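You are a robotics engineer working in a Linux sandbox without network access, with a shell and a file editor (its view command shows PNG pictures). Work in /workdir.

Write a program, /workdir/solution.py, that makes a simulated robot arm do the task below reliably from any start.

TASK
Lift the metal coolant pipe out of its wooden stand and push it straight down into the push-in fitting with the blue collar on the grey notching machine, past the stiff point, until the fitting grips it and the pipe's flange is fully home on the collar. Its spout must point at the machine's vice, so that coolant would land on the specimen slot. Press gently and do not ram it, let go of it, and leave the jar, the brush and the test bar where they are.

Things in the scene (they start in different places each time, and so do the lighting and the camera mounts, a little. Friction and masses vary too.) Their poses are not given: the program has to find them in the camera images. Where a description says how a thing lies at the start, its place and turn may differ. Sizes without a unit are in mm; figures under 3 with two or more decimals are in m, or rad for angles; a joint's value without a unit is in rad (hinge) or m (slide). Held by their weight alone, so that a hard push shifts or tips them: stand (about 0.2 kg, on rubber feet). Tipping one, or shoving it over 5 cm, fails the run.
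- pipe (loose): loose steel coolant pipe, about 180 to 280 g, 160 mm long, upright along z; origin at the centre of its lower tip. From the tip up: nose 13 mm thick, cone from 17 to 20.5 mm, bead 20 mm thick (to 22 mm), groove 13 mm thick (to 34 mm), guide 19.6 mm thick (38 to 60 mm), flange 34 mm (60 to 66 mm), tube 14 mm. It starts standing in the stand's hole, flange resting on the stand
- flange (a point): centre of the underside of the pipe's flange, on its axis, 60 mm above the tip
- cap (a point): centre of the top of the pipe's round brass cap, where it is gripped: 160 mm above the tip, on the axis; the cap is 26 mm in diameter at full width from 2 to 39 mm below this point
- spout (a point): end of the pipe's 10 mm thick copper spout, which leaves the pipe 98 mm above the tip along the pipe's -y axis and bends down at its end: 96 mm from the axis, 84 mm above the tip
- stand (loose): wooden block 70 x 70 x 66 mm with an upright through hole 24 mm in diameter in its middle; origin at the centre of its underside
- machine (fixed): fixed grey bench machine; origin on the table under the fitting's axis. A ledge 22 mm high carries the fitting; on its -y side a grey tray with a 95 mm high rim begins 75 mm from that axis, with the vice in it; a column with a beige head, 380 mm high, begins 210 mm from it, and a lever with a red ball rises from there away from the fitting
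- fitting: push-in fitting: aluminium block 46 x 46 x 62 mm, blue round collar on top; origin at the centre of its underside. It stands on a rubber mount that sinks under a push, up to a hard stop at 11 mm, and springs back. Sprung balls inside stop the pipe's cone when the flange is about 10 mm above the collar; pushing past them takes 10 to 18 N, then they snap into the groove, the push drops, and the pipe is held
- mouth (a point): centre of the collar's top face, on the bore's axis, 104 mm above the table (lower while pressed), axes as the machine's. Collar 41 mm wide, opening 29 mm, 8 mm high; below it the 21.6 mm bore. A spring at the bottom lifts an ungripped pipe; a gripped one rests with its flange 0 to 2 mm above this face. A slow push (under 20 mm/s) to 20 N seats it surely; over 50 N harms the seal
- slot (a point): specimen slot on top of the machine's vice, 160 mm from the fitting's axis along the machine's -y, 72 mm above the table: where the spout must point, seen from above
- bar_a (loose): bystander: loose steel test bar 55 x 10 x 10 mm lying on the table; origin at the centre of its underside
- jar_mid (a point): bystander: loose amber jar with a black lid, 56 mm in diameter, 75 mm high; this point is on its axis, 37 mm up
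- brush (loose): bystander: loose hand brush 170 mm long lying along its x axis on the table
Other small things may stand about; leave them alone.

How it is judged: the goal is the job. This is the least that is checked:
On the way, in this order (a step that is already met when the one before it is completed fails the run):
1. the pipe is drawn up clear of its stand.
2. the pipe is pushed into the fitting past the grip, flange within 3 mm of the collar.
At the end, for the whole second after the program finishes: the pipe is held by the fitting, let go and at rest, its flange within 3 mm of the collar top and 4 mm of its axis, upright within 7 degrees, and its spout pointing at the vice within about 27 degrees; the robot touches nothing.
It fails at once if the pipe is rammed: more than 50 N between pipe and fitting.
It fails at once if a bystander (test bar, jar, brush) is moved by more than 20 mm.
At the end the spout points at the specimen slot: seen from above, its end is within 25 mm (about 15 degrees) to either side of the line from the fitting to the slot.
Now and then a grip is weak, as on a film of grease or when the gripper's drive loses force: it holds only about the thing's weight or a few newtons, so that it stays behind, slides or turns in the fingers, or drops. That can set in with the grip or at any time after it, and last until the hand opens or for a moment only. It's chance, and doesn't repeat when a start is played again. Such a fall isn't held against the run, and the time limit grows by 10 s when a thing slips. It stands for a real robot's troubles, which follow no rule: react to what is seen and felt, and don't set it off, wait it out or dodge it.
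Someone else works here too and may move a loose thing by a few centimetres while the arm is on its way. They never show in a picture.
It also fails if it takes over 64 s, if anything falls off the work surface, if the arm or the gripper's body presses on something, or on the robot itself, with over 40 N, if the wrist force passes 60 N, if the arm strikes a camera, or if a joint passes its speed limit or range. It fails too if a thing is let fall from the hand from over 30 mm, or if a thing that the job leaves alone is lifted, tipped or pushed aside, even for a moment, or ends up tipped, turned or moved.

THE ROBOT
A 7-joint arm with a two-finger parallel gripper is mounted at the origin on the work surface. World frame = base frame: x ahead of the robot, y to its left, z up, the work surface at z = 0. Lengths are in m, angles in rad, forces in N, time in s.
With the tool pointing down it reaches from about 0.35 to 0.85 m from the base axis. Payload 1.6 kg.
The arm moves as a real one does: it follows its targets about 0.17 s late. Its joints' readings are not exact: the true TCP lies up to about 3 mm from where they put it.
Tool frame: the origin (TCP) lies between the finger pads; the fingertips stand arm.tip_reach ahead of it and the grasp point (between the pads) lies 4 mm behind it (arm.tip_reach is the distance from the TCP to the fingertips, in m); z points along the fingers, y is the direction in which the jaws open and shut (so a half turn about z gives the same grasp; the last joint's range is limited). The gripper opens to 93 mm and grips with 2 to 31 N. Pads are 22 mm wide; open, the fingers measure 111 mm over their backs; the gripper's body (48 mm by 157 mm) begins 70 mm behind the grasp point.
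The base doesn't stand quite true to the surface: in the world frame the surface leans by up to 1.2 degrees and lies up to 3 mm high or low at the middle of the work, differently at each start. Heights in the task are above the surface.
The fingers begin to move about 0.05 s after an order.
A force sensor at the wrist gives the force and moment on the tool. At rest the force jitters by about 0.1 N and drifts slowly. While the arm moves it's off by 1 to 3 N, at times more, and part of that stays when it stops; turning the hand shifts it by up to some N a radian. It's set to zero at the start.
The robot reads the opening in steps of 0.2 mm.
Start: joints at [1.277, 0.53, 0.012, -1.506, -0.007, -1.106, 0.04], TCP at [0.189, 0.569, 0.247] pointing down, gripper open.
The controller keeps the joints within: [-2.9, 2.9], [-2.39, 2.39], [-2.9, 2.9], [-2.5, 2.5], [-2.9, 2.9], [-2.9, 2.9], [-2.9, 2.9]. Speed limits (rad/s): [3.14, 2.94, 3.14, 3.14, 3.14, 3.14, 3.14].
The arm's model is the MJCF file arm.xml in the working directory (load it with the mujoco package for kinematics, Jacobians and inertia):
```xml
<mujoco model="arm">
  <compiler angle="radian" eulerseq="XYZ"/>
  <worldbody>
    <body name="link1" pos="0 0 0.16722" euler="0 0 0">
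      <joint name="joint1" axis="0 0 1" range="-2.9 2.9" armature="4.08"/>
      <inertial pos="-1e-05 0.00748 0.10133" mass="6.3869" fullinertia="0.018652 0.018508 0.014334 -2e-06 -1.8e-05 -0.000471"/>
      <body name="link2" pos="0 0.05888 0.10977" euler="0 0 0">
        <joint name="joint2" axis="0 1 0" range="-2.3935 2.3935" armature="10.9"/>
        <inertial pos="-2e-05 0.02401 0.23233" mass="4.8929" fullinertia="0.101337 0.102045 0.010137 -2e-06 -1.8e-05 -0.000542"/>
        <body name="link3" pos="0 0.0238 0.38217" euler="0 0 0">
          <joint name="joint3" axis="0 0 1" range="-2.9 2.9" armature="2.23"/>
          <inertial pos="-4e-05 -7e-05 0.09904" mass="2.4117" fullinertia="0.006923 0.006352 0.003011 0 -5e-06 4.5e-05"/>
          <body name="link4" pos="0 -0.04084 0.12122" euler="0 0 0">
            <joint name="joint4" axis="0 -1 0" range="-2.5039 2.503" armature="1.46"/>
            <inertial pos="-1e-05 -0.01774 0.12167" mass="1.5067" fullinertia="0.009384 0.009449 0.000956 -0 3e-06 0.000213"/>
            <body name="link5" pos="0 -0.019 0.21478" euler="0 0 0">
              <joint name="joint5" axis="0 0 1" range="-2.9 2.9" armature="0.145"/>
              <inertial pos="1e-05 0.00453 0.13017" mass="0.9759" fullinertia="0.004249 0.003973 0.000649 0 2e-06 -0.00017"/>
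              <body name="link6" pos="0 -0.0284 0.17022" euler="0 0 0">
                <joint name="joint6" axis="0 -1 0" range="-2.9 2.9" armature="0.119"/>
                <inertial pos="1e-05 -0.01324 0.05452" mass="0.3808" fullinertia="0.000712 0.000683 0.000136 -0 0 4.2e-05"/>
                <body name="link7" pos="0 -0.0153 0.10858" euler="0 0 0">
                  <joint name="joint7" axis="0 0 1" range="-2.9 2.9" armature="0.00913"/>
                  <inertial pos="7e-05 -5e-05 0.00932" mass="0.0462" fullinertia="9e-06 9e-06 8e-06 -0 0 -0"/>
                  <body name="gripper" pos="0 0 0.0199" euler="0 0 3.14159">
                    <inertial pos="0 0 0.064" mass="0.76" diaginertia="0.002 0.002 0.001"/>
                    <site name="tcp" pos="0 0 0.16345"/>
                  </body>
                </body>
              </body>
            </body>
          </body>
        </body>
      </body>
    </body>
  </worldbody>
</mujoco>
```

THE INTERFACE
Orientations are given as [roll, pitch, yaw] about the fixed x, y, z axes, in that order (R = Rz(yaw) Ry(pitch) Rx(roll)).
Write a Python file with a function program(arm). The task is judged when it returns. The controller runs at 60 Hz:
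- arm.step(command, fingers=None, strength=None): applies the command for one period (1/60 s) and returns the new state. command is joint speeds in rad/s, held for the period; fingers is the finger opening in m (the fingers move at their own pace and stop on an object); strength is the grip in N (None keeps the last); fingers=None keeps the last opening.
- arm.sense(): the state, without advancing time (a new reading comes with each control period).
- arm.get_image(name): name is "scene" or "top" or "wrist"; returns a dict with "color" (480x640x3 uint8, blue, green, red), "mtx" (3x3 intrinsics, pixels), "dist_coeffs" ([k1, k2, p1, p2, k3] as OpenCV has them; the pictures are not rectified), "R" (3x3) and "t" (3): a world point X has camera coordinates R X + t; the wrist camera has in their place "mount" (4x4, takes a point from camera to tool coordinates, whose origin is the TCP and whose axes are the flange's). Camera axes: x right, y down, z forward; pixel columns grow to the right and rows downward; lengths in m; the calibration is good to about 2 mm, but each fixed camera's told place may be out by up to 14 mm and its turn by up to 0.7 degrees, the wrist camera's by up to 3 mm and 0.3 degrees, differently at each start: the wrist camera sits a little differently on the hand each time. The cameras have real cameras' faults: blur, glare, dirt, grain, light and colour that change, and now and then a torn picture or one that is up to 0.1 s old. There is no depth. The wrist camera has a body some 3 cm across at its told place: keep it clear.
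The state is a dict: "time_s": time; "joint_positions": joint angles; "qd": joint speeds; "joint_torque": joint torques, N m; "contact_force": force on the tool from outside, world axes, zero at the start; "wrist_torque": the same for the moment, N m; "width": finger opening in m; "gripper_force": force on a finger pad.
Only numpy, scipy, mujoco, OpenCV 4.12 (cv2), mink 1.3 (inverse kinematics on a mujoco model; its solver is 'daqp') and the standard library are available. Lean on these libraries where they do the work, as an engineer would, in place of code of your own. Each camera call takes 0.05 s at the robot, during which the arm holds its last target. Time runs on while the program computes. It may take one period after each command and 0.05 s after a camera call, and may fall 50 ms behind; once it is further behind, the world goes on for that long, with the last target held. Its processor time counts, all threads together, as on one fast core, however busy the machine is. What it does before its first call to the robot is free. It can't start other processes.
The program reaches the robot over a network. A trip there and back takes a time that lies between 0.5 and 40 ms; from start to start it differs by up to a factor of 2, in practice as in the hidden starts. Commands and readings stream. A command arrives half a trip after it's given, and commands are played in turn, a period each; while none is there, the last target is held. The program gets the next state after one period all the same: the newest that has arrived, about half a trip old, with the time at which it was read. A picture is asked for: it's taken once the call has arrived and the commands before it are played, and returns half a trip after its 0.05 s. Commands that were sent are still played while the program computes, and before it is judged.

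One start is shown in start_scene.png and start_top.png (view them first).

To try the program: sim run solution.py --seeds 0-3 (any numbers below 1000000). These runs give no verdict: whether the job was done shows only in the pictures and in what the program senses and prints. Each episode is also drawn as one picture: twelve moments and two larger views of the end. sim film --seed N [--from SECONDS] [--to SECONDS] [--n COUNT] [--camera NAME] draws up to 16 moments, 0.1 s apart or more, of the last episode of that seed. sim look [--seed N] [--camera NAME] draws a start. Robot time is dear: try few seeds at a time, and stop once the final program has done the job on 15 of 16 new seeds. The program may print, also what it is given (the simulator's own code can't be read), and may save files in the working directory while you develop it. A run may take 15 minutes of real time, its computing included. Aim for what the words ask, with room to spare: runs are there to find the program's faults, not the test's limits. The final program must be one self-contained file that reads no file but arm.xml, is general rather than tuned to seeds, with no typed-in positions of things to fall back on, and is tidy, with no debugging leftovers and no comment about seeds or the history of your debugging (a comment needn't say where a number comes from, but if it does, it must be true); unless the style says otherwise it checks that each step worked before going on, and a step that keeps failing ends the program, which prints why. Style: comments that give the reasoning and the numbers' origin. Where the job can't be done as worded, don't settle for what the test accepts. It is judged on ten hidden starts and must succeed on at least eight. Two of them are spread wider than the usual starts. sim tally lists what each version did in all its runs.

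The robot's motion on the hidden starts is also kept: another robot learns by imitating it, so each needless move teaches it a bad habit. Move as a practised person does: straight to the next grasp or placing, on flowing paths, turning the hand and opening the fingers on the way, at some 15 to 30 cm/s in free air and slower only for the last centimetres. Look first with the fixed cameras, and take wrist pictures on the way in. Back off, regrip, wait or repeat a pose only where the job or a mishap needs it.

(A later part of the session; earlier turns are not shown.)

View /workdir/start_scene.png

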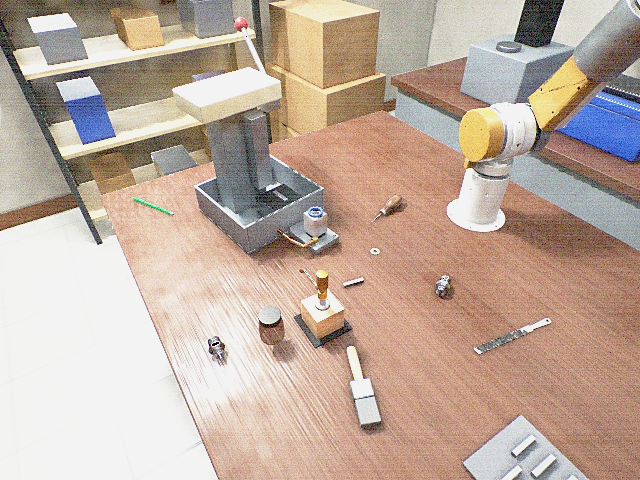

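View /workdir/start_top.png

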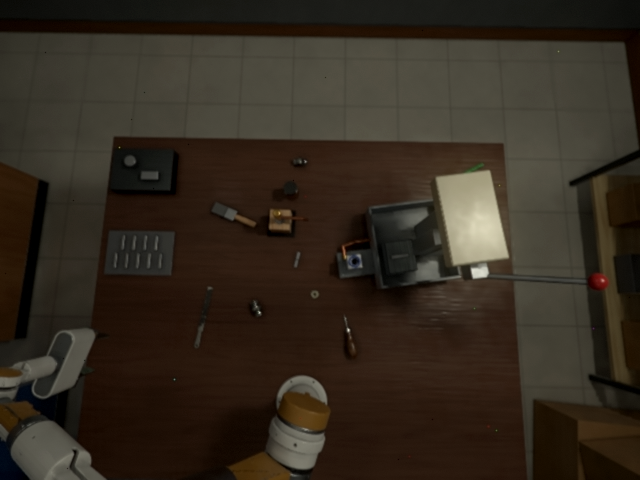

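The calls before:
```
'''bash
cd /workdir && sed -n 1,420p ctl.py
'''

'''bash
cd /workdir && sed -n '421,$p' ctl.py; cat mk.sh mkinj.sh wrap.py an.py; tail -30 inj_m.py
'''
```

```text


# ------------------------------------------------------------------ motion

PERIOD = 1 / 60
CRUISE, CLIMB = 0.27, 0.17  # m/s, level and vertical
POINT_DOWN = np.diag([1.0, -1.0, -1.0, 1.0])
BUMP = 15.0  # N: more than the pipe's weight and the sensor's error on the move
STRENGTH = 31.0  # N, the most there is: the push may take 18 N through friction alone


class Failure(Exception):
    """The job cannot go on."""


class Mishap(Exception):
    """A step went wrong, and the pipe has to be taken again."""


def aim_of(tool):
    """A tool pose as x, y, z and roll, pitch, yaw away from pointing straight down."""
    return np.r_[tool[:3, 3], Rotation.from_matrix((tool @ POINT_DOWN)[:3, :3]).as_euler("xyz")]


def within_range(yaw, position, limit):
    """The nearest hand yaw that turns the last joint by no more than `limit`."""
    bearing = np.arctan2(position[1], position[0])
    return bearing + np.clip(wrap(yaw - bearing), -limit, limit)


def tool_of(aim):
    tool = pose_of(aim[:3])
    tool[:3, :3] = Rotation.from_euler("xyz", aim[3:]).as_matrix()
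    return tool @ POINT_DOWN


class Robot:
    """The arm, steered one period at a time towards a goal that may change on the way."""

    def __init__(self, arm):
        self.arm = arm
        model = mujoco.MjModel.from_xml_path("arm.xml")
        self.commanded, self.measured = mink.Configuration(model), mink.Configuration(model)
        self.reach = mink.FrameTask("tcp", "site", position_cost=1.0, orientation_cost=0.5)
        # The spare joint stays near zero, which keeps the elbow up.
        self.posture = mink.PostureTask(model, cost=[0, 0, 0.02, 0, 0, 0, 0], gain=0.05)
        self.posture.set_target(np.zeros(7))
        self.limits = [mink.ConfigurationLimit(model, min_distance_from_limits=0.05),
                       mink.VelocityLimit(model, {f"joint{k}": 2.5 for k in range(1, 8)})]
        self.history = deque(maxlen=15)
        self.read(arm.sense())
        self.commanded.update(self.history[-1]["joint_positions"])
        self.aim = aim_of(self.tool)  # the arm follows this about 0.17 s late
        self.speed = np.zeros(6)
        self.goal, self.climb, self.bear = self.aim.copy(), CLIMB, BUMP
        self.fingers, self.strength = None, STRENGTH
        self.holding = False  # if so, closed fingers mean that the pipe is lost
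        self.owed = self.looked = 0.0

    def tool_at(self, joints):
        self.measured.update(joints)
        return self.measured.get_transform_frame_to_world("tcp", "site").as_matrix()

    def read(self, state):
        self.history.append(state)
        self.time, self.width, self.grip = state["time_s"], state["width"], state["gripper_force"]
        self.tool = self.tool_at(state["joint_positions"])

    def wrench(self, readings=2):
        """Force and moment at the wrist, averaged over the last readings."""
        return np.mean([np.r_[state["contact_force"], state["wrist_torque"]]
                        for state in list(self.history)[-readings:]], axis=0)

    def halt(self):
        """Call the target back to where the arm is, so that it presses on no further."""
        self.aim[:3], self.speed = self.tool[:3, 3], np.zeros(6)
        self.goal = self.aim.copy()

    def step(self, goal=None, climb=CLIMB, bear=BUMP):
        """One period towards the goal: level motion, height and turn each ramp up and brake."""
        if goal is not None:
            self.goal, self.climb, self.bear = np.array(goal), climb, bear
        extra = min(self.owed, 0.75 * PERIOD)
        self.owed -= extra
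        span = PERIOD + extra
        error = self.goal - self.aim
        # The turn is spread over the way that is left.
        spin = np.clip(np.linalg.norm(error[3:]) / (np.linalg.norm(error[:2]) / CRUISE + 0.1), 0.4, 1.3)
        for axes, top, brake in ((slice(0, 2), CRUISE, 0.6), (slice(2, 3), self.climb, 0.5), (slice(3, 6), spin, 3.0)):
            left = np.linalg.norm(error[axes])
            ease = brake / 12  # the braking ends in a 1/12 s exponential, without a jerk
            wanted = min(top, np.sqrt(2 * brake * left + ease ** 2) - ease) * error[axes] / (left + 1e-9)
            change = wanted - self.speed[axes]
            self.speed[axes] += change * min(1, 1.3 * brake * span / (np.linalg.norm(change) + 1e-9))
        self.aim = self.aim + self.speed * span
        self.reach.set_target(mink.SE3.from_matrix(tool_of(self.aim)))
        joint_speeds = mink.solve_ik(self.commanded, [self.reach, self.posture], PERIOD, "daqp",
                                     damping=1e-5, limits=self.limits)
        self.commanded.integrate_inplace(joint_speeds, PERIOD)
        self.read(self.arm.step(joint_speeds, fingers=self.fingers, strength=self.strength))
        if self.holding and self.width < 0.02:
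            raise Mishap("the pipe slipped out of the fingers")
        if np.linalg.norm(self.wrench()[:3]) > self.bear:
            self.halt()
            raise Mishap("the hand ran into something")

    def miss(self, goal):
        return np.linalg.norm(self.tool[:3, 3] - goal[:3])

    def move(self, goal, climb=CLIMB, bear=BUMP, within=0.003):
        end = self.time + 8
        while self.miss(goal) > within or np.abs(self.aim - goal)[3:].max() > 0.01:
            if self.time > end:
                raise Failure("the arm does not get to where it is sent")
            self.step(goal, climb, bear)

    def wait(self, seconds):
        for _ in range(round(seconds / PERIOD)):
            self.step()

    def level_speed(self):
        old = self.history[max(len(self.history) - 6, 0)]
        way = self.tool[:2, 3] - self.tool_at(old["joint_positions"])[:2, 3]
        return np.linalg.norm(way) / max(self.time - old["time_s"], PERIOD)

    def look(self):
        """A wrist picture, on the move if need be."""
        # The target stands still for the picture's 0.05 s. Making up half of that
        # just before and half just after keeps the arm's speed even.
        if np.linalg.norm(self.speed[:3]) > 0.03:
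            self.owed = 0.025
            self.wait(2 * PERIOD)
            self.owed = 0.025
        shot = self.arm.get_image("wrist")
        self.read(self.arm.sense())
        # Fits agree best across speeds if the picture is dated 45 ms before its return.
        times = [state["time_s"] for state in self.history]
        joints = [np.interp(self.time - 0.045, times, joint)
                  for joint in np.transpose([state["joint_positions"] for state in self.history])]
        self.looked = self.time
        return View(shot, self.tool_at(joints), self.width)


# --------------------------------------------------------------------- job

GRIP = 0.075     # TCP above the flange: the fingertips reach 33 mm down the 39 mm cap
OPENING = 0.064  # 19 mm to spare on each side of the cap
NARROW = 0.037   # for a fallen pipe, which may lie against something
LIGHT_GRIP = 4.0  # N: carries the pipe, yet lets it pivot
# Least support of a fit that is believed. True fits gave over 0.4 (the machine over
# 0.55), and fits to a place without the thing 0.1 to 0.25.
SEEN, MACHINE_SEEN = 0.3, 0.45


class Grip:
    """How the pipe sits in the hand, from the last three pictures of it."""

    def __init__(self, held):
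        axis = held[:3, 2]
        self.frame = held.copy()  # the pipe, turned back so that its y is the jaws' axis
        self.frame[:3, :3] = POINT_DOWN[:3, :3] @ Rotation.from_euler("y", np.arctan2(axis[0], -axis[2])).as_matrix()
        self.parts = PIPE if abs(axis[0]) < 0.2 else SIDEWAYS
        self.held, self.slide = held, 0.0
        self.sightings = deque([np.r_[np.zeros(5), yaw_of(np.linalg.inv(self.frame) @ held)]], maxlen=3)
        self.in_doubt, self.first = False, None

    def update(self, view):
        # The pads fix where the cap is across the hand; it can slide, swing and turn.
        fit = see_pipe(view, view.tool @ self.frame, (0.0005, 0.0015, 0.01, 0.003, 0.03, 0.001),
                       np.arange(-0.024, 0.031, 0.002), np.arange(-3, 4) * 0.05, GRIP, self.parts)
        if fit.support < SEEN:
            return
        pose = see_spout(view, fit.pose @ pose_of(0, np.median(self.sightings, axis=0)[5]))
        change = np.linalg.inv(view.tool @ self.frame) @ pose
        self.sightings.append(np.r_[change[:3, 3], Rotation.from_matrix(change[:3, :3]).as_euler("XYZ")])
        agreed = np.median(self.sightings, axis=0)
        self.in_doubt = abs(self.sightings[-1][2] - agreed[2]) > 0.003
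        change = pose_of(agreed[:3])
        change[:3, :3] = Rotation.from_euler("XYZ", agreed[3:]).as_matrix()
        if self.first is None:  # slides count from the first picture, which shares the later ones' bias
            self.first = np.clip(self.sightings[-1][2], -0.004, 0.004)
        self.held, self.slide = self.frame @ change, self.first - agreed[2]


class Job:
    def __init__(self, arm):
        self.robot = Robot(arm)
        self.place = "stand"  # where the pipe is: "stand", "fitting", or "loose" anywhere else
        self.seated = False
        self.pick_spots = deque([CAP_MIDDLE, CAP_MIDDLE - 0.012, CAP_MIDDLE + 0.01])
        self.survey()

    def survey(self):
        """Find the stand, the spout and the machine to a centimetre or two with the fixed cameras."""
        for _ in range(3):
            views = [View(self.robot.arm.get_image(name)) for name in ("scene", "top")]
            stand_score, stands = survey(views, YELLOWNESS, STAND_TOP, (0.016, 0.04),
                                         lambda view, spot: match_stand(view, spot, 0.032, 0.004))
            machine_score, machines = survey(views, BLUENESS, MOUTH, (0.009, 0.025),
                                             lambda view, spot: match_machine(view, spot, 0.03, 0.002))
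            # True matches scored over 70 and 140, other places up to 50 and 95.
            if stand_score > 52 and machine_score > 100:
                break
        else:
            raise Failure("the stand and the machine are not to be seen with the fixed cameras")
        spout = sum(spout_scores(view, pose_of(pose[:3, 3])) for view, pose in zip(views, stands))
        self.pipe = Estimate(pose_of(np.mean(stands, axis=0)[:3, 3], TURNS[spout.argmax()]))
        machine = np.mean(machines, axis=0)
        self.machine = Estimate(pose_of(machine[:3, 3], yaw_of(machine)))
        self.stand, self.table = self.pipe.pose, 0.0

    # What the wrist camera tells.

    def picture_due(self, in_doubt=False):
        return self.robot.time > self.robot.looked + (0.05 if in_doubt else 0.22)

    def sight_machine(self, view, pipe):
        fit = see_machine(view, self.machine.pose, 0.012 if self.machine.sure else 0.03,
                          [(PIPE + SPOUT + PLUG, pipe)])
        if fit.support > MACHINE_SEEN:
            self.machine.add(fit.pose, self.robot.level_speed())

    def sight_standing_pipe(self, view):
        turn = yaw_of(self.pipe.pose)
        if self.place == "fitting":
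            self.sight_machine(view, self.pipe.pose)
            fit = see_pipe_in_fitting(view, self.machine.pose[:3, 3])
        else:
            stand = see_stand(view, self.stand, bool(self.pipe.sightings))
            if stand.support < SEEN:
                return
            self.stand = stand.pose
            self.table = stand.pose[2, 3] - STAND_TOP
            # It has 2 mm of play in the hole.
            fit = see_pipe(view, pose_of(stand.pose[:3, 3]), (0.001, 0.001, 0.0003, 0.005, 0.005, 0.001))
        if fit.support > SEEN:
            pose = see_spout(view, fit.pose @ pose_of(0, turn - yaw_of(fit.pose)))
            # Should it lean, what is kept is an upright pipe with the same place to grip.
            self.pipe.add(pose_of(place(pose, GRIP * UP) - GRIP * UP, yaw_of(pose)), self.robot.level_speed())

    def confirm_pipe(self):
        """With the hand above it: is the pipe standing where it is thought to be?"""
        self.pipe = Estimate(self.pipe.pose)
        for _ in range(5):
            self.sight_standing_pipe(self.robot.look())
            if self.pipe.sure:
                return True
            self.robot.wait(0.05)
        return False

    def tip(self, aim=None):
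        tool = self.robot.tool if aim is None else tool_of(aim)
        return place(tool @ self.grip.held, -FLANGE * UP)

    def grip_is_weak(self):
        return abs(self.grip.slide) > 0.006 or self.robot.grip < STRENGTH / 3

    # The steps of the job.

    def close_on_cap(self, strength):
        robot, end = self.robot, self.robot.time + 0.7
        robot.fingers, robot.strength = 0.0, strength
        while robot.time < end and (robot.grip < 0.8 * strength or robot.width > 0.028):
            robot.step(robot.goal, bear=25)
        if not 0.023 < robot.width < 0.028:
            raise Mishap("the fingers did not close on the cap")
        robot.holding = True

    def grasp(self):
        """Come down on the cap, with the jaws' axis along the spout so that the pipe hangs straight."""
        robot, end = self.robot, self.robot.time + 7
        while True:
            flange = self.pipe.pose[:3, 3].copy()
            yaw = within_range(yaw_of(self.pipe.pose), flange, 2.3)
            if self.place == "fitting":  # jaws centred on the bore set a leaning pipe upright
                jaws = pose_of(0, yaw)[:3, 1]
                flange += jaws * (jaws @ (self.machine.pose[:3, 3] - flange))
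            grip = np.r_[flange + GRIP * UP, 0, 0, yaw]
            off = np.linalg.norm((grip - robot.aim)[:2]) + 0.03 * np.linalg.norm((grip - robot.aim)[3:])
            if self.pipe.sure and robot.miss(grip) < 0.0045 and off < 0.001:
                break
            if robot.time > end:
                raise Mishap("the pipe is not to be seen where it should stand")
            # A funnel: the fingertips pass the cap's top, 33 mm up, only when it is between them.
            goal = grip.copy()
            goal[2] += max(np.interp(off, (0.008, 0.018, 0.09), (0, 0.042, 0.09)), 0 if self.pipe.sure else 0.045)
            if off > 0.022 and robot.aim[2] < grip[2] + 0.038:
                goal[:2] = robot.aim[:2]
            robot.fingers = OPENING
            robot.step(goal, 0.12)
            if self.picture_due(self.pipe.in_doubt()) and np.linalg.norm(robot.tool[:2, 3] - flange[:2]) < 0.14:
                self.sight_standing_pipe(robot.look())
        self.close_on_cap(STRENGTH)
        self.grip = Grip(np.linalg.inv(robot.tool) @ pose_of(flange, yaw_of(self.pipe.pose)))

    def lift(self):
        """Draw the pipe straight up until its tip is clear of the stand."""
        robot, goal = self.robot, self.robot.aim.copy()
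        top = self.pipe.pose[2, 3]
        goal[2] += self.machine.pose[2, 3] + 0.025 - self.tip(goal)[2]
        while self.tip(robot.aim)[2] < top + 0.02 or self.grip.in_doubt:
            robot.step(goal)
            if self.picture_due(self.grip.in_doubt):
                self.grip.update(robot.look())
            if self.grip_is_weak():
                # Better put back and taken afresh than lost on the way.
                while self.tip(robot.aim)[2] > top - FLANGE + 0.004:
                    goal[2] = robot.aim[2] + top - FLANGE + 0.003 - self.tip(robot.aim)[2]
                    robot.step(goal, 0.08, bear=6)
                    if self.picture_due(self.grip.in_doubt):
                        self.grip.update(robot.look())
                robot.move(robot.aim.copy(), bear=6)
                raise Mishap("the grip is weak")

    def carry(self):
        """Bring the tip to the fitting's mouth, with the spout towards the vice."""
        robot, end = self.robot, self.robot.time + 8
        self.place, turn_later = "loose", False
        while True:
            mouth = self.machine.pose[:3, 3]
            goal = aim_of(pose_of(0, yaw_of(self.machine.pose)) @ np.linalg.inv(self.grip.held))
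            if np.linalg.norm(goal[3:5]) < 0.05:  # no more than the table's lean and the fit's error
                goal[3:5] = 0
            # The hand keeps side-on to the column; a spout far astray is turned once in the fitting.
            turn_later = turn_later or abs(wrap(goal[5] - yaw_of(self.machine.pose))) > 1.0
            if turn_later:
                goal[5] = yaw_of(self.machine.pose)
            goal[:3] += mouth - self.tip(goal)
            off = np.linalg.norm((goal - robot.aim)[:2]) + 0.03 * np.linalg.norm((goal - robot.aim)[3:])
            sure = self.machine.sure and not self.grip.in_doubt
            if sure and off < 0.001 and self.tip()[2] < mouth[2] + 0.006:
                return
            if robot.time > end:
                raise Failure("the pipe cannot be lined up with the fitting")
            # The nose has 4 mm to spare in the bore; until centred it stays above the collar.
            goal[2] += np.interp(off, (0.003, 0.005, 0.04), (-0.02, 0.008, 0.025)) if sure else 0.015
            robot.step(goal, 0.045 if goal[2] < robot.aim[2] else CLIMB)
            if self.picture_due(self.grip.in_doubt or self.machine.in_doubt()):
                view = robot.look()
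                self.grip.update(view)
                if np.linalg.norm(self.tip() - mouth) < 0.15:
                    self.sight_machine(view, view.tool @ self.grip.held)

    def push(self):
        """Push the pipe home by feel; tell whether it went in or was blocked at the mouth."""
        robot = self.robot
        mouth, goal = self.machine.pose[:3, 3], robot.goal.copy()
        rest, end = robot.wrench(10), robot.time + 10
        slid, peak, snapped = self.grip.slide, 0.0, False
        while True:
            load = robot.wrench() - rest
            depth, force = mouth[2] - self.tip()[2], load[2]
            self.place = "fitting" if depth > 0.02 else "loose"
            if force > 14 and depth < 0.048:  # the balls would have let it sink to 61 mm by now
                robot.halt()
                return False
            peak = max(peak, force)
            snapped = snapped or (depth > 0.05 and peak > 8 and force < peak - 4)
            if force > 21:
                break
            if depth > 0.086 or robot.time > end:
                raise Mishap("the push does not build up")
            # Give way sideways, so that the bore centres the pipe. The moment about the
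            # wrist, 0.28 m above the contact, shows that force far better than the force reading.
            side = np.array([-load[4], load[3]]) / 0.28
            size = np.linalg.norm(side) + 1e-9
            goal[:2] += PERIOD * side / size * np.clip(0.002 * (size - 0.4), 0, 0.005)
            goal[2] = robot.aim[2] - 0.02
            free = mouth[2] - self.tip(robot.aim)[2] < 0.044 and force < 5
            # The arm gives 1 mm to 5 N and lags, so the push slows as it nears its end.
            robot.step(goal, 0.045 if free else np.clip(0.001 * (26 - force), 0.005, 0.017), bear=40)
            if depth > 0.045 and self.picture_due(self.grip.in_doubt):
                self.grip.update(robot.look())
            if depth > 0.045 and (slid - self.grip.slide > 0.007 or robot.grip < STRENGTH / 3):
                raise Mishap("the fingers slide on the cap")
        goal[2] = robot.aim[2]
        robot.step(goal, bear=40)
        self.grip.update(robot.look())
        robot.wait(0.1)
        # Home on the sunk mount is 60 + 11 mm deep; held up by the balls it would be 10 mm less.
        # A felt snap makes up for some error in that depth.
        depth = mouth[2] - self.tip()[2]
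        print(f"Pushed with {robot.wrench()[2] - rest[2]:.0f} N to a depth of {1000 * depth:.0f} mm;",
              "felt the snap." if snapped else "felt no snap.")
        if depth < (0.062 if snapped else 0.066):
            raise Mishap("the pipe did not pass the balls")
        self.seated = True
        return True

    def insert(self):
        robot = self.robot
        if self.place == "fitting":
            goal = robot.aim.copy()
            turn = yaw_of(self.machine.pose) - yaw_of(robot.tool @ self.grip.held)
            goal[5] = within_range(goal[5] + turn, goal, 2.3)
            goal[:2] += (self.machine.pose[:3, 3] - self.tip(goal))[:2]
            robot.move(goal, bear=25, within=0.007)  # the bore may hold the hand a little off
            if not (self.seated or self.push()):
                raise Mishap("the pipe is jammed in the fitting")
            return
        for _ in range(3):
            self.carry()
            if self.push():
                return
            print("Blocked at the mouth: backing off for another look.")
            goal = robot.aim.copy()
            goal[2] += self.machine.pose[2, 3] + 0.02 - self.tip(goal)[2]
            robot.move(goal, bear=40)
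            self.machine = Estimate(self.machine.pose)
        raise Failure("the pipe does not go into the fitting")

    def let_go(self):
        """Ease any push and open the fingers."""
        robot = self.robot
        held, robot.holding = robot.holding and robot.width > 0.02, False
        goal = np.r_[robot.tool[:3, 3], robot.aim[3:]] if held else robot.aim + 0.15 * robot.speed
        if self.place == "fitting":
            turn = yaw_of(robot.tool @ self.grip.held if held else self.pipe.pose)
            self.pipe = Estimate(pose_of(self.machine.pose[:3, 3], turn))
            if held:  # the mount, about 1.2 N/mm, is let up rather than left to spring
```

```text
                goal[2] += np.clip(robot.wrench()[2] / 1200, 0, 0.01)
                robot.move(goal, 0.06, bear=45)
        robot.fingers, end = (NARROW if self.place == "loose" else OPENING), robot.time + 0.6
        while robot.width < 0.034 and robot.time < end:
            robot.step(goal, bear=45)

    def check_result(self):
        """Rise clear of the cap and look at the spout."""
        goal = self.robot.goal.copy()
        goal[2] = self.pipe.pose[2, 3] + GRIP + 0.055
        self.robot.move(goal, within=0.012)
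        if not self.confirm_pipe():
            raise Failure("the pipe felt seated, but cannot be made out in the fitting")
        turn = wrap(yaw_of(self.pipe.pose) - yaw_of(self.machine.pose))
        print(f"The spout points {np.degrees(abs(turn)):.0f} degrees off the slot.")
        if abs(turn) > 0.15:  # of the 0.26 allowed
            raise Mishap("the spout has to be turned")

    # After a mishap.

    def find_pipe(self):
        """Look for the pipe in the hole under the hand, if there is one."""
        robot = self.robot
        robot.move(robot.goal, bear=45)
        if np.linalg.norm(robot.tool[:2, 3] - self.machine.pose[:2, 3]) < 0.04:
            self.place, self.pipe = "fitting", Estimate(pose_of(self.machine.pose[:3, 3], yaw_of(self.pipe.pose)))
        elif np.linalg.norm(robot.tool[:2, 3] - self.pipe.pose[:2, 3]) < 0.08:
            self.place = "stand"
        if self.place != "loose" and not (self.confirm_pipe() or self.seated):
            self.place = "loose"

    def pick_up(self):
        """Take the fallen pipe lightly by its cap, the camera on the side of its tip."""
        robot, lost_at = self.robot, self.robot.tool[:3, 3]
        for back in (0.0, 0.08, 0.16):  # the hand itself hides the table behind it
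            robot.move(np.r_[lost_at[:2] - back * robot.tool[:2, 0], 0.27 + back / 2, 0, 0, robot.aim[5]], bear=40)
            robot.wait(0.3)  # for the pipe to come to rest
            fallen = find_lying(robot.look(), self.table, lost_at, self.machine.pose)
            if fallen.support > SEEN:
                break
        else:
            raise Failure("the fallen pipe is not to be seen lying on the table")

        # Something may be in a finger's way, so each try takes another spot on the cap.
        if not self.pick_spots:
            raise Failure("the fallen pipe cannot be picked up")
        spot = self.pick_spots.popleft()

        def cap_of(pose):
            return pose_of(place(pose, spot * UP), np.arctan2(-pose[1, 2], -pose[0, 2]))

        cap, end = Estimate(cap_of(fallen.pose)), robot.time + 10
        robot.fingers = NARROW
        while True:
            grip = np.r_[cap.pose[:3, 3], 0, 0, within_range(yaw_of(cap.pose), cap.pose[:3, 3], 2.8)]
            grip[2] += 0.02
            off = np.linalg.norm((grip - robot.aim)[:2]) + 0.03 * abs(grip[5] - robot.aim[5])
            if cap.sure and robot.miss(grip) < 0.006:
                break
            if robot.time > end:
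                raise Failure("the fallen pipe cannot be made out from above")
            goal = grip.copy()
            goal[2] += max(np.interp(off, (0.004, 0.008, 0.02, 0.06), (0, 0.04, 0.09, 0.13)), 0 if cap.sure else 0.06)
            robot.step(goal, 0.12 if robot.aim[2] > 0.11 else 0.05)
            if self.picture_due() and off < 0.02 and robot.tool[2, 3] > grip[2] + 0.035:
                fit = see_lying(robot.look(), fallen.pose)
                if fit.support > SEEN:
                    fallen = fit
                    cap.add(cap_of(fit.pose), robot.level_speed())
        # Feel for the table: the fingertips have to reach well below the cap's middle.
        rest, grip[2] = robot.wrench(10)[2], self.table
        while robot.wrench()[2] < rest + 4 and robot.miss(grip) > 0.002:
            robot.step(grip, 0.025)
        robot.halt()
        robot.move(robot.aim + [0, 0, 0.002, 0, 0, 0], bear=40, within=0.0015)
        self.close_on_cap(LIGHT_GRIP)
        self.stand_up(spot)

    def stand_up(self, spot):
        """Raise the pipe about its tip, the cap pivoting between the pads, then grip it firmly.

        The pads' friction leaves it aslant; the hand tilts to make up for that.
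        """
        robot, start = self.robot, self.robot.aim.copy()
        ahead, length = robot.tool[:3, 0], FLANGE + spot
        goal = start.copy()
        for angle in np.linspace(0, np.pi / 2, 120):
            goal[:3] = start[:3] + length * (1 - np.cos(angle)) * ahead
            goal[2] = start[2] + (self.table + length - 0.008 - start[2]) * np.sin(angle)
            robot.step(goal, bear=25)
        robot.move(goal, bear=25)
        robot.strength = STRENGTH
        robot.wait(0.1)
        goal[2] = self.table + MOUTH + 0.025 + length
        robot.move(goal, bear=25, within=0.01)
        view = robot.look()
        fit = max((see_pipe(view, view.tool @ pose_of((across, 0, GRIP)) @ POINT_DOWN,
                            (0.003, 0.002, 0.01, 0.005, 0.05, 0.001), GRIP - spot + np.arange(-0.016, 0.009, 0.002),
                            np.arange(-30, 2) * 0.04, GRIP, SIDEWAYS) for across in (-0.004, 0.0, 0.004)),
                  key=lambda fit: fit.support)
        if fit.support < SEEN:
            raise Failure("the pipe cannot be made out in the hand")
        turn = TURNS[spout_scores(view, fit.pose).argmax()]
        self.grip = Grip(np.linalg.inv(view.tool) @ fit.pose @ pose_of(0, turn))

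    def attempt(self):
        try:
            if self.place == "loose":
                self.pick_up()
            else:
                self.grasp()
                if self.place == "stand":
                    self.lift()
            self.insert()
        except Mishap:
            self.let_go()
            self.find_pipe()
            raise
        self.let_go()
        self.check_result()


def program(arm):
    try:
        job = Job(arm)
        for _ in range(5):
            try:
                job.attempt()
                print("Done: the pipe is seated and its spout points at the vice.")
                return
            except Mishap as mishap:
                print(f"Mishap: {mishap}; the pipe's place is now: {job.place}.")
        raise Failure("too many mishaps")
    except Failure as failure:
        print(f"Stopped: {failure}.")
cat vis.py ctl.py > solution.py; cat solution.py wrap.py > dev.py
sh mk.sh; cat dev.py inj.py > inj_$1.py; echo "TAG='$1'; MODE='$2'; TRIG=lambda j,t: $3" >> inj_$1.py


# ---- development recorder
import pickle, os, time, traceback
_program=program
REC=dict(states=[],shots=[],fits=[],marks=[],views=[])
_fit=View.fit; _init=View.__init__
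def _i(self,shot,tool=None,width=None):
    _init(self,shot,tool,width); self.idx=len(REC['views']); REC['views'].append(dict(shot=shot,tool=tool,width=width,t=REC['states'][-1]['time_s'] if REC['states'] else 0))
def _f(self,parts,prior,*a,**k):
    r=_fit(self,parts,prior,*a,**k)
    kind='machine' if parts is MACHINE else 'pipe' if parts is PIPE or parts is SIDEWAYS else 'stand' if parts[-1] is MAT[0] else 'lying'
    REC['fits'].append(dict(view=self.idx,kind=kind,pose=r.pose,support=r.support,prior=prior)); return r
View.__init__=_i; View.fit=_f
JOB=[None]; PHASE=['']
def _mark(name):
    f=getattr(Job,name)
    def g(self,*a,**k):
        JOB[0]=self; PHASE[0]=name; PHASE[1:]=[self.robot.time]
        REC['marks'].append((name,self.robot.time)); return f(self,*a,**k)
    setattr(Job,name,g)
for _n in ('survey','grasp','lift','carry','push','let_go','check_result','find_pipe','pick_up','stand_up'):
    if hasattr(Job,_n): _mark(_n)
def fault(cmd,kw,t): return kw
class Spy:
    def __init__(s,arm): s.a=arm; s.tip_reach=arm.tip_reach
    def sense(s): st=s.a.sense(); REC['states'].append(dict(st)); return st
    def get_image(s,n): return s.a.get_image(n)
    def step(s,c,**k):
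        k=fault(c,k,REC['states'][-1]['time_s'])
        st=s.a.step(c,**k); REC['states'].append(dict(st,cmd=np.array(c),aim=JOB[0].robot.aim.copy())); return st
def program(arm):
    try: _program(Spy(arm)); REC['end']={n:arm.get_image(n) for n in('scene','top','wrist')}
    except Exception: print(traceback.format_exc())
    finally:
        print(' '.join(f'{n}@{t:.1f}' for n,t in REC['marks']))
        key='%05d'%(int(abs(REC['views'][0]['shot']['t'][0])*1e7)%100000)+TAG; print('rec',key)
        pickle.dump(REC,open(f'r/{key}.pk','wb'))
TAG=''
import sys,pickle
from solution import *
np.set_printoptions(precision=1,suppress=True,linewidth=220)
M=mujoco.MjModel.from_xml_path('arm.xml'); Dt=mujoco.MjData(M)
def fk(q):
    Dt.qpos[:]=q; mujoco.mj_kinematics(M,Dt); T=np.eye(4); T[:3,:3]=Dt.site_xmat[0].reshape(3,3); T[:3,3]=Dt.site_xpos[0]; return T
def eul(p): return np.degrees(Rotation.from_matrix(p[:3,:3]).as_euler('xyz'))
def load(k): return pickle.load(open(f'r/{k}.pk','rb'))
def fits(R):
    for f in R['fits']:
        v=R['views'][f['view']]; s=f"{f['view']:2d} {v['t']:5.2f} {f['kind']:8s}{f['pose'][:3,3]*1000} {eul(f['pose'])} {f['support']:.2f}"
        if v['tool'] is not None:
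            s+=f"  tcp {v['tool'][:3,3]*1000}"
            if f['kind']=='pipe' and v['width']<0.03:
                h=np.linalg.inv(v['tool'])@f['pose']; s+=f" held {h[:3,3]*1000} {eul(POINT_DOWN@h)}"
        print(s)
def states(R,a,b,n=3):
    for s in R['states'][::n]:
        if a<=s['time_s']<=b: print(f"{s['time_s']:.2f}",fk(s['joint_positions'])[:3,3]*1000,s.get('aim',np.zeros(3))[:3]*1000,s['contact_force'],s['wrist_torque']*10,round(s['width']*1000,1),round(s['gripper_force'],1))
def sheet(R,ids,out='z1.png',cols=4):
    A=[]
    for i in ids:
        r=R['views'][i]; v=View(r['shot'],r['tool'],r['width']); z=1.5 if r['tool'] is not None else 0.75
        im=cv2.resize(np.clip(v.image*85,0,255).astype(np.uint8),(480,360),interpolation=cv2.INTER_CUBIC)
        for f in R['fits']:
            if f['view']==i:
                for u in v.project(v.edges(dict(machine=MACHINE,pipe=PIPE,stand=STAND,lying=PIPE+PLUG)[f['kind']],f['pose'],spacing=2.5).points): im[int((u[1]+.5)*z),int((u[0]+.5)*z)]=(0,255,0) if f['kind']=='pipe' else (255,255,0)
        cv2.putText(im,f"{i} {r['t']:.2f} mean {r['shot']['color'].mean():.0f}",(5,15),0,0.5,(255,255,255)); A.append(im)
    while len(A)%cols: A.append(A[0]*0)
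    cv2.imwrite(out,np.vstack([np.hstack(A[i:i+cols]) for i in range(0,len(A),cols)]))
def plot(keys,out='z2.png'):
    rows=[]
    for k in keys:
        R=load(k); S=R['states']; t=np.array([s['time_s'] for s in S]); t,i=np.unique(t,return_index=True); S=[S[j] for j in i]
        P=np.array([fk(s['joint_positions'])[:3,3] for s in S]); F=np.array([s['contact_force'] for s in S])
        v=np.linalg.norm(np.gradient(P,t,axis=0),axis=1); im=np.full((260,1500,3),255,np.uint8); sc=1500/max(14,t[-1])
        for y in range(0,260,70): im[229-y if y<229 else 0]=220
        for n,tt in R['marks']: cv2.line(im,(int(tt*sc),0),(int(tt*sc),260),(200,200,200)); cv2.putText(im,n,(int(tt*sc),12),0,0.4,(0,0,0))
        for y,c in((v*700,(0,0,0)),(P[:,2]*700,(0,160,0)),(F[:,2]*7,(0,0,255)),(F[:,0]*7,(255,0,0)),(F[:,1]*7,(255,150,255))):
            cv2.polylines(im,[np.c_[t*sc,229-y].astype(np.int32)],False,c)
        cv2.putText(im,k,(0,30),0,0.5,(0,0,0)); rows.append(im)
    cv2.imwrite(out,np.vstack(rows))
if __name__=='__main__': exec(sys.argv[1])
    setattr(Job,name,g)
for _n in ('survey','grasp','lift','carry','push','let_go','check_result','find_pipe','pick_up','stand_up'):
    if hasattr(Job,_n): _mark(_n)
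def fault(cmd,kw,t): return kw
class Spy:
    def __init__(s,arm): s.a=arm; s.tip_reach=arm.tip_reach
    def sense(s): st=s.a.sense(); REC['states'].append(dict(st)); return st
    def get_image(s,n): return s.a.get_image(n)
    def step(s,c,**k):
        k=fault(c,k,REC['states'][-1]['time_s'])
        st=s.a.step(c,**k); REC['states'].append(dict(st,cmd=np.array(c),aim=JOB[0].robot.aim.copy())); return st
def program(arm):
    try: _program(Spy(arm)); REC['end']={n:arm.get_image(n) for n in('scene','top','wrist')}
    except Exception: print(traceback.format_exc())
    finally:
        print(' '.join(f'{n}@{t:.1f}' for n,t in REC['marks']))
        key='%05d'%(int(abs(REC['views'][0]['shot']['t'][0])*1e7)%100000)+TAG; print('rec',key)
        pickle.dump(REC,open(f'r/{key}.pk','wb'))
TAG=''
TAG='m'; OFF=[None]
_i2=View.__init__
def _m(self,shot,tool=None,width=None):
    if tool is None:
        if OFF[0] is None:
            a=(abs(shot['t'][0])*1e6)%6.28; OFF[0]=0.04*np.array([np.cos(a),np.sin(a),0]); print('offset',OFF[0])
    elif not OFF[1:]:
        if tool[2,3]<0.2: OFF.append(1); print('moved at z',tool[2,3])
        else: tool=tool.copy(); tool[:3,3]+=OFF[0]
    _i2(self,shot,tool,width)
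View.__init__=_m
```

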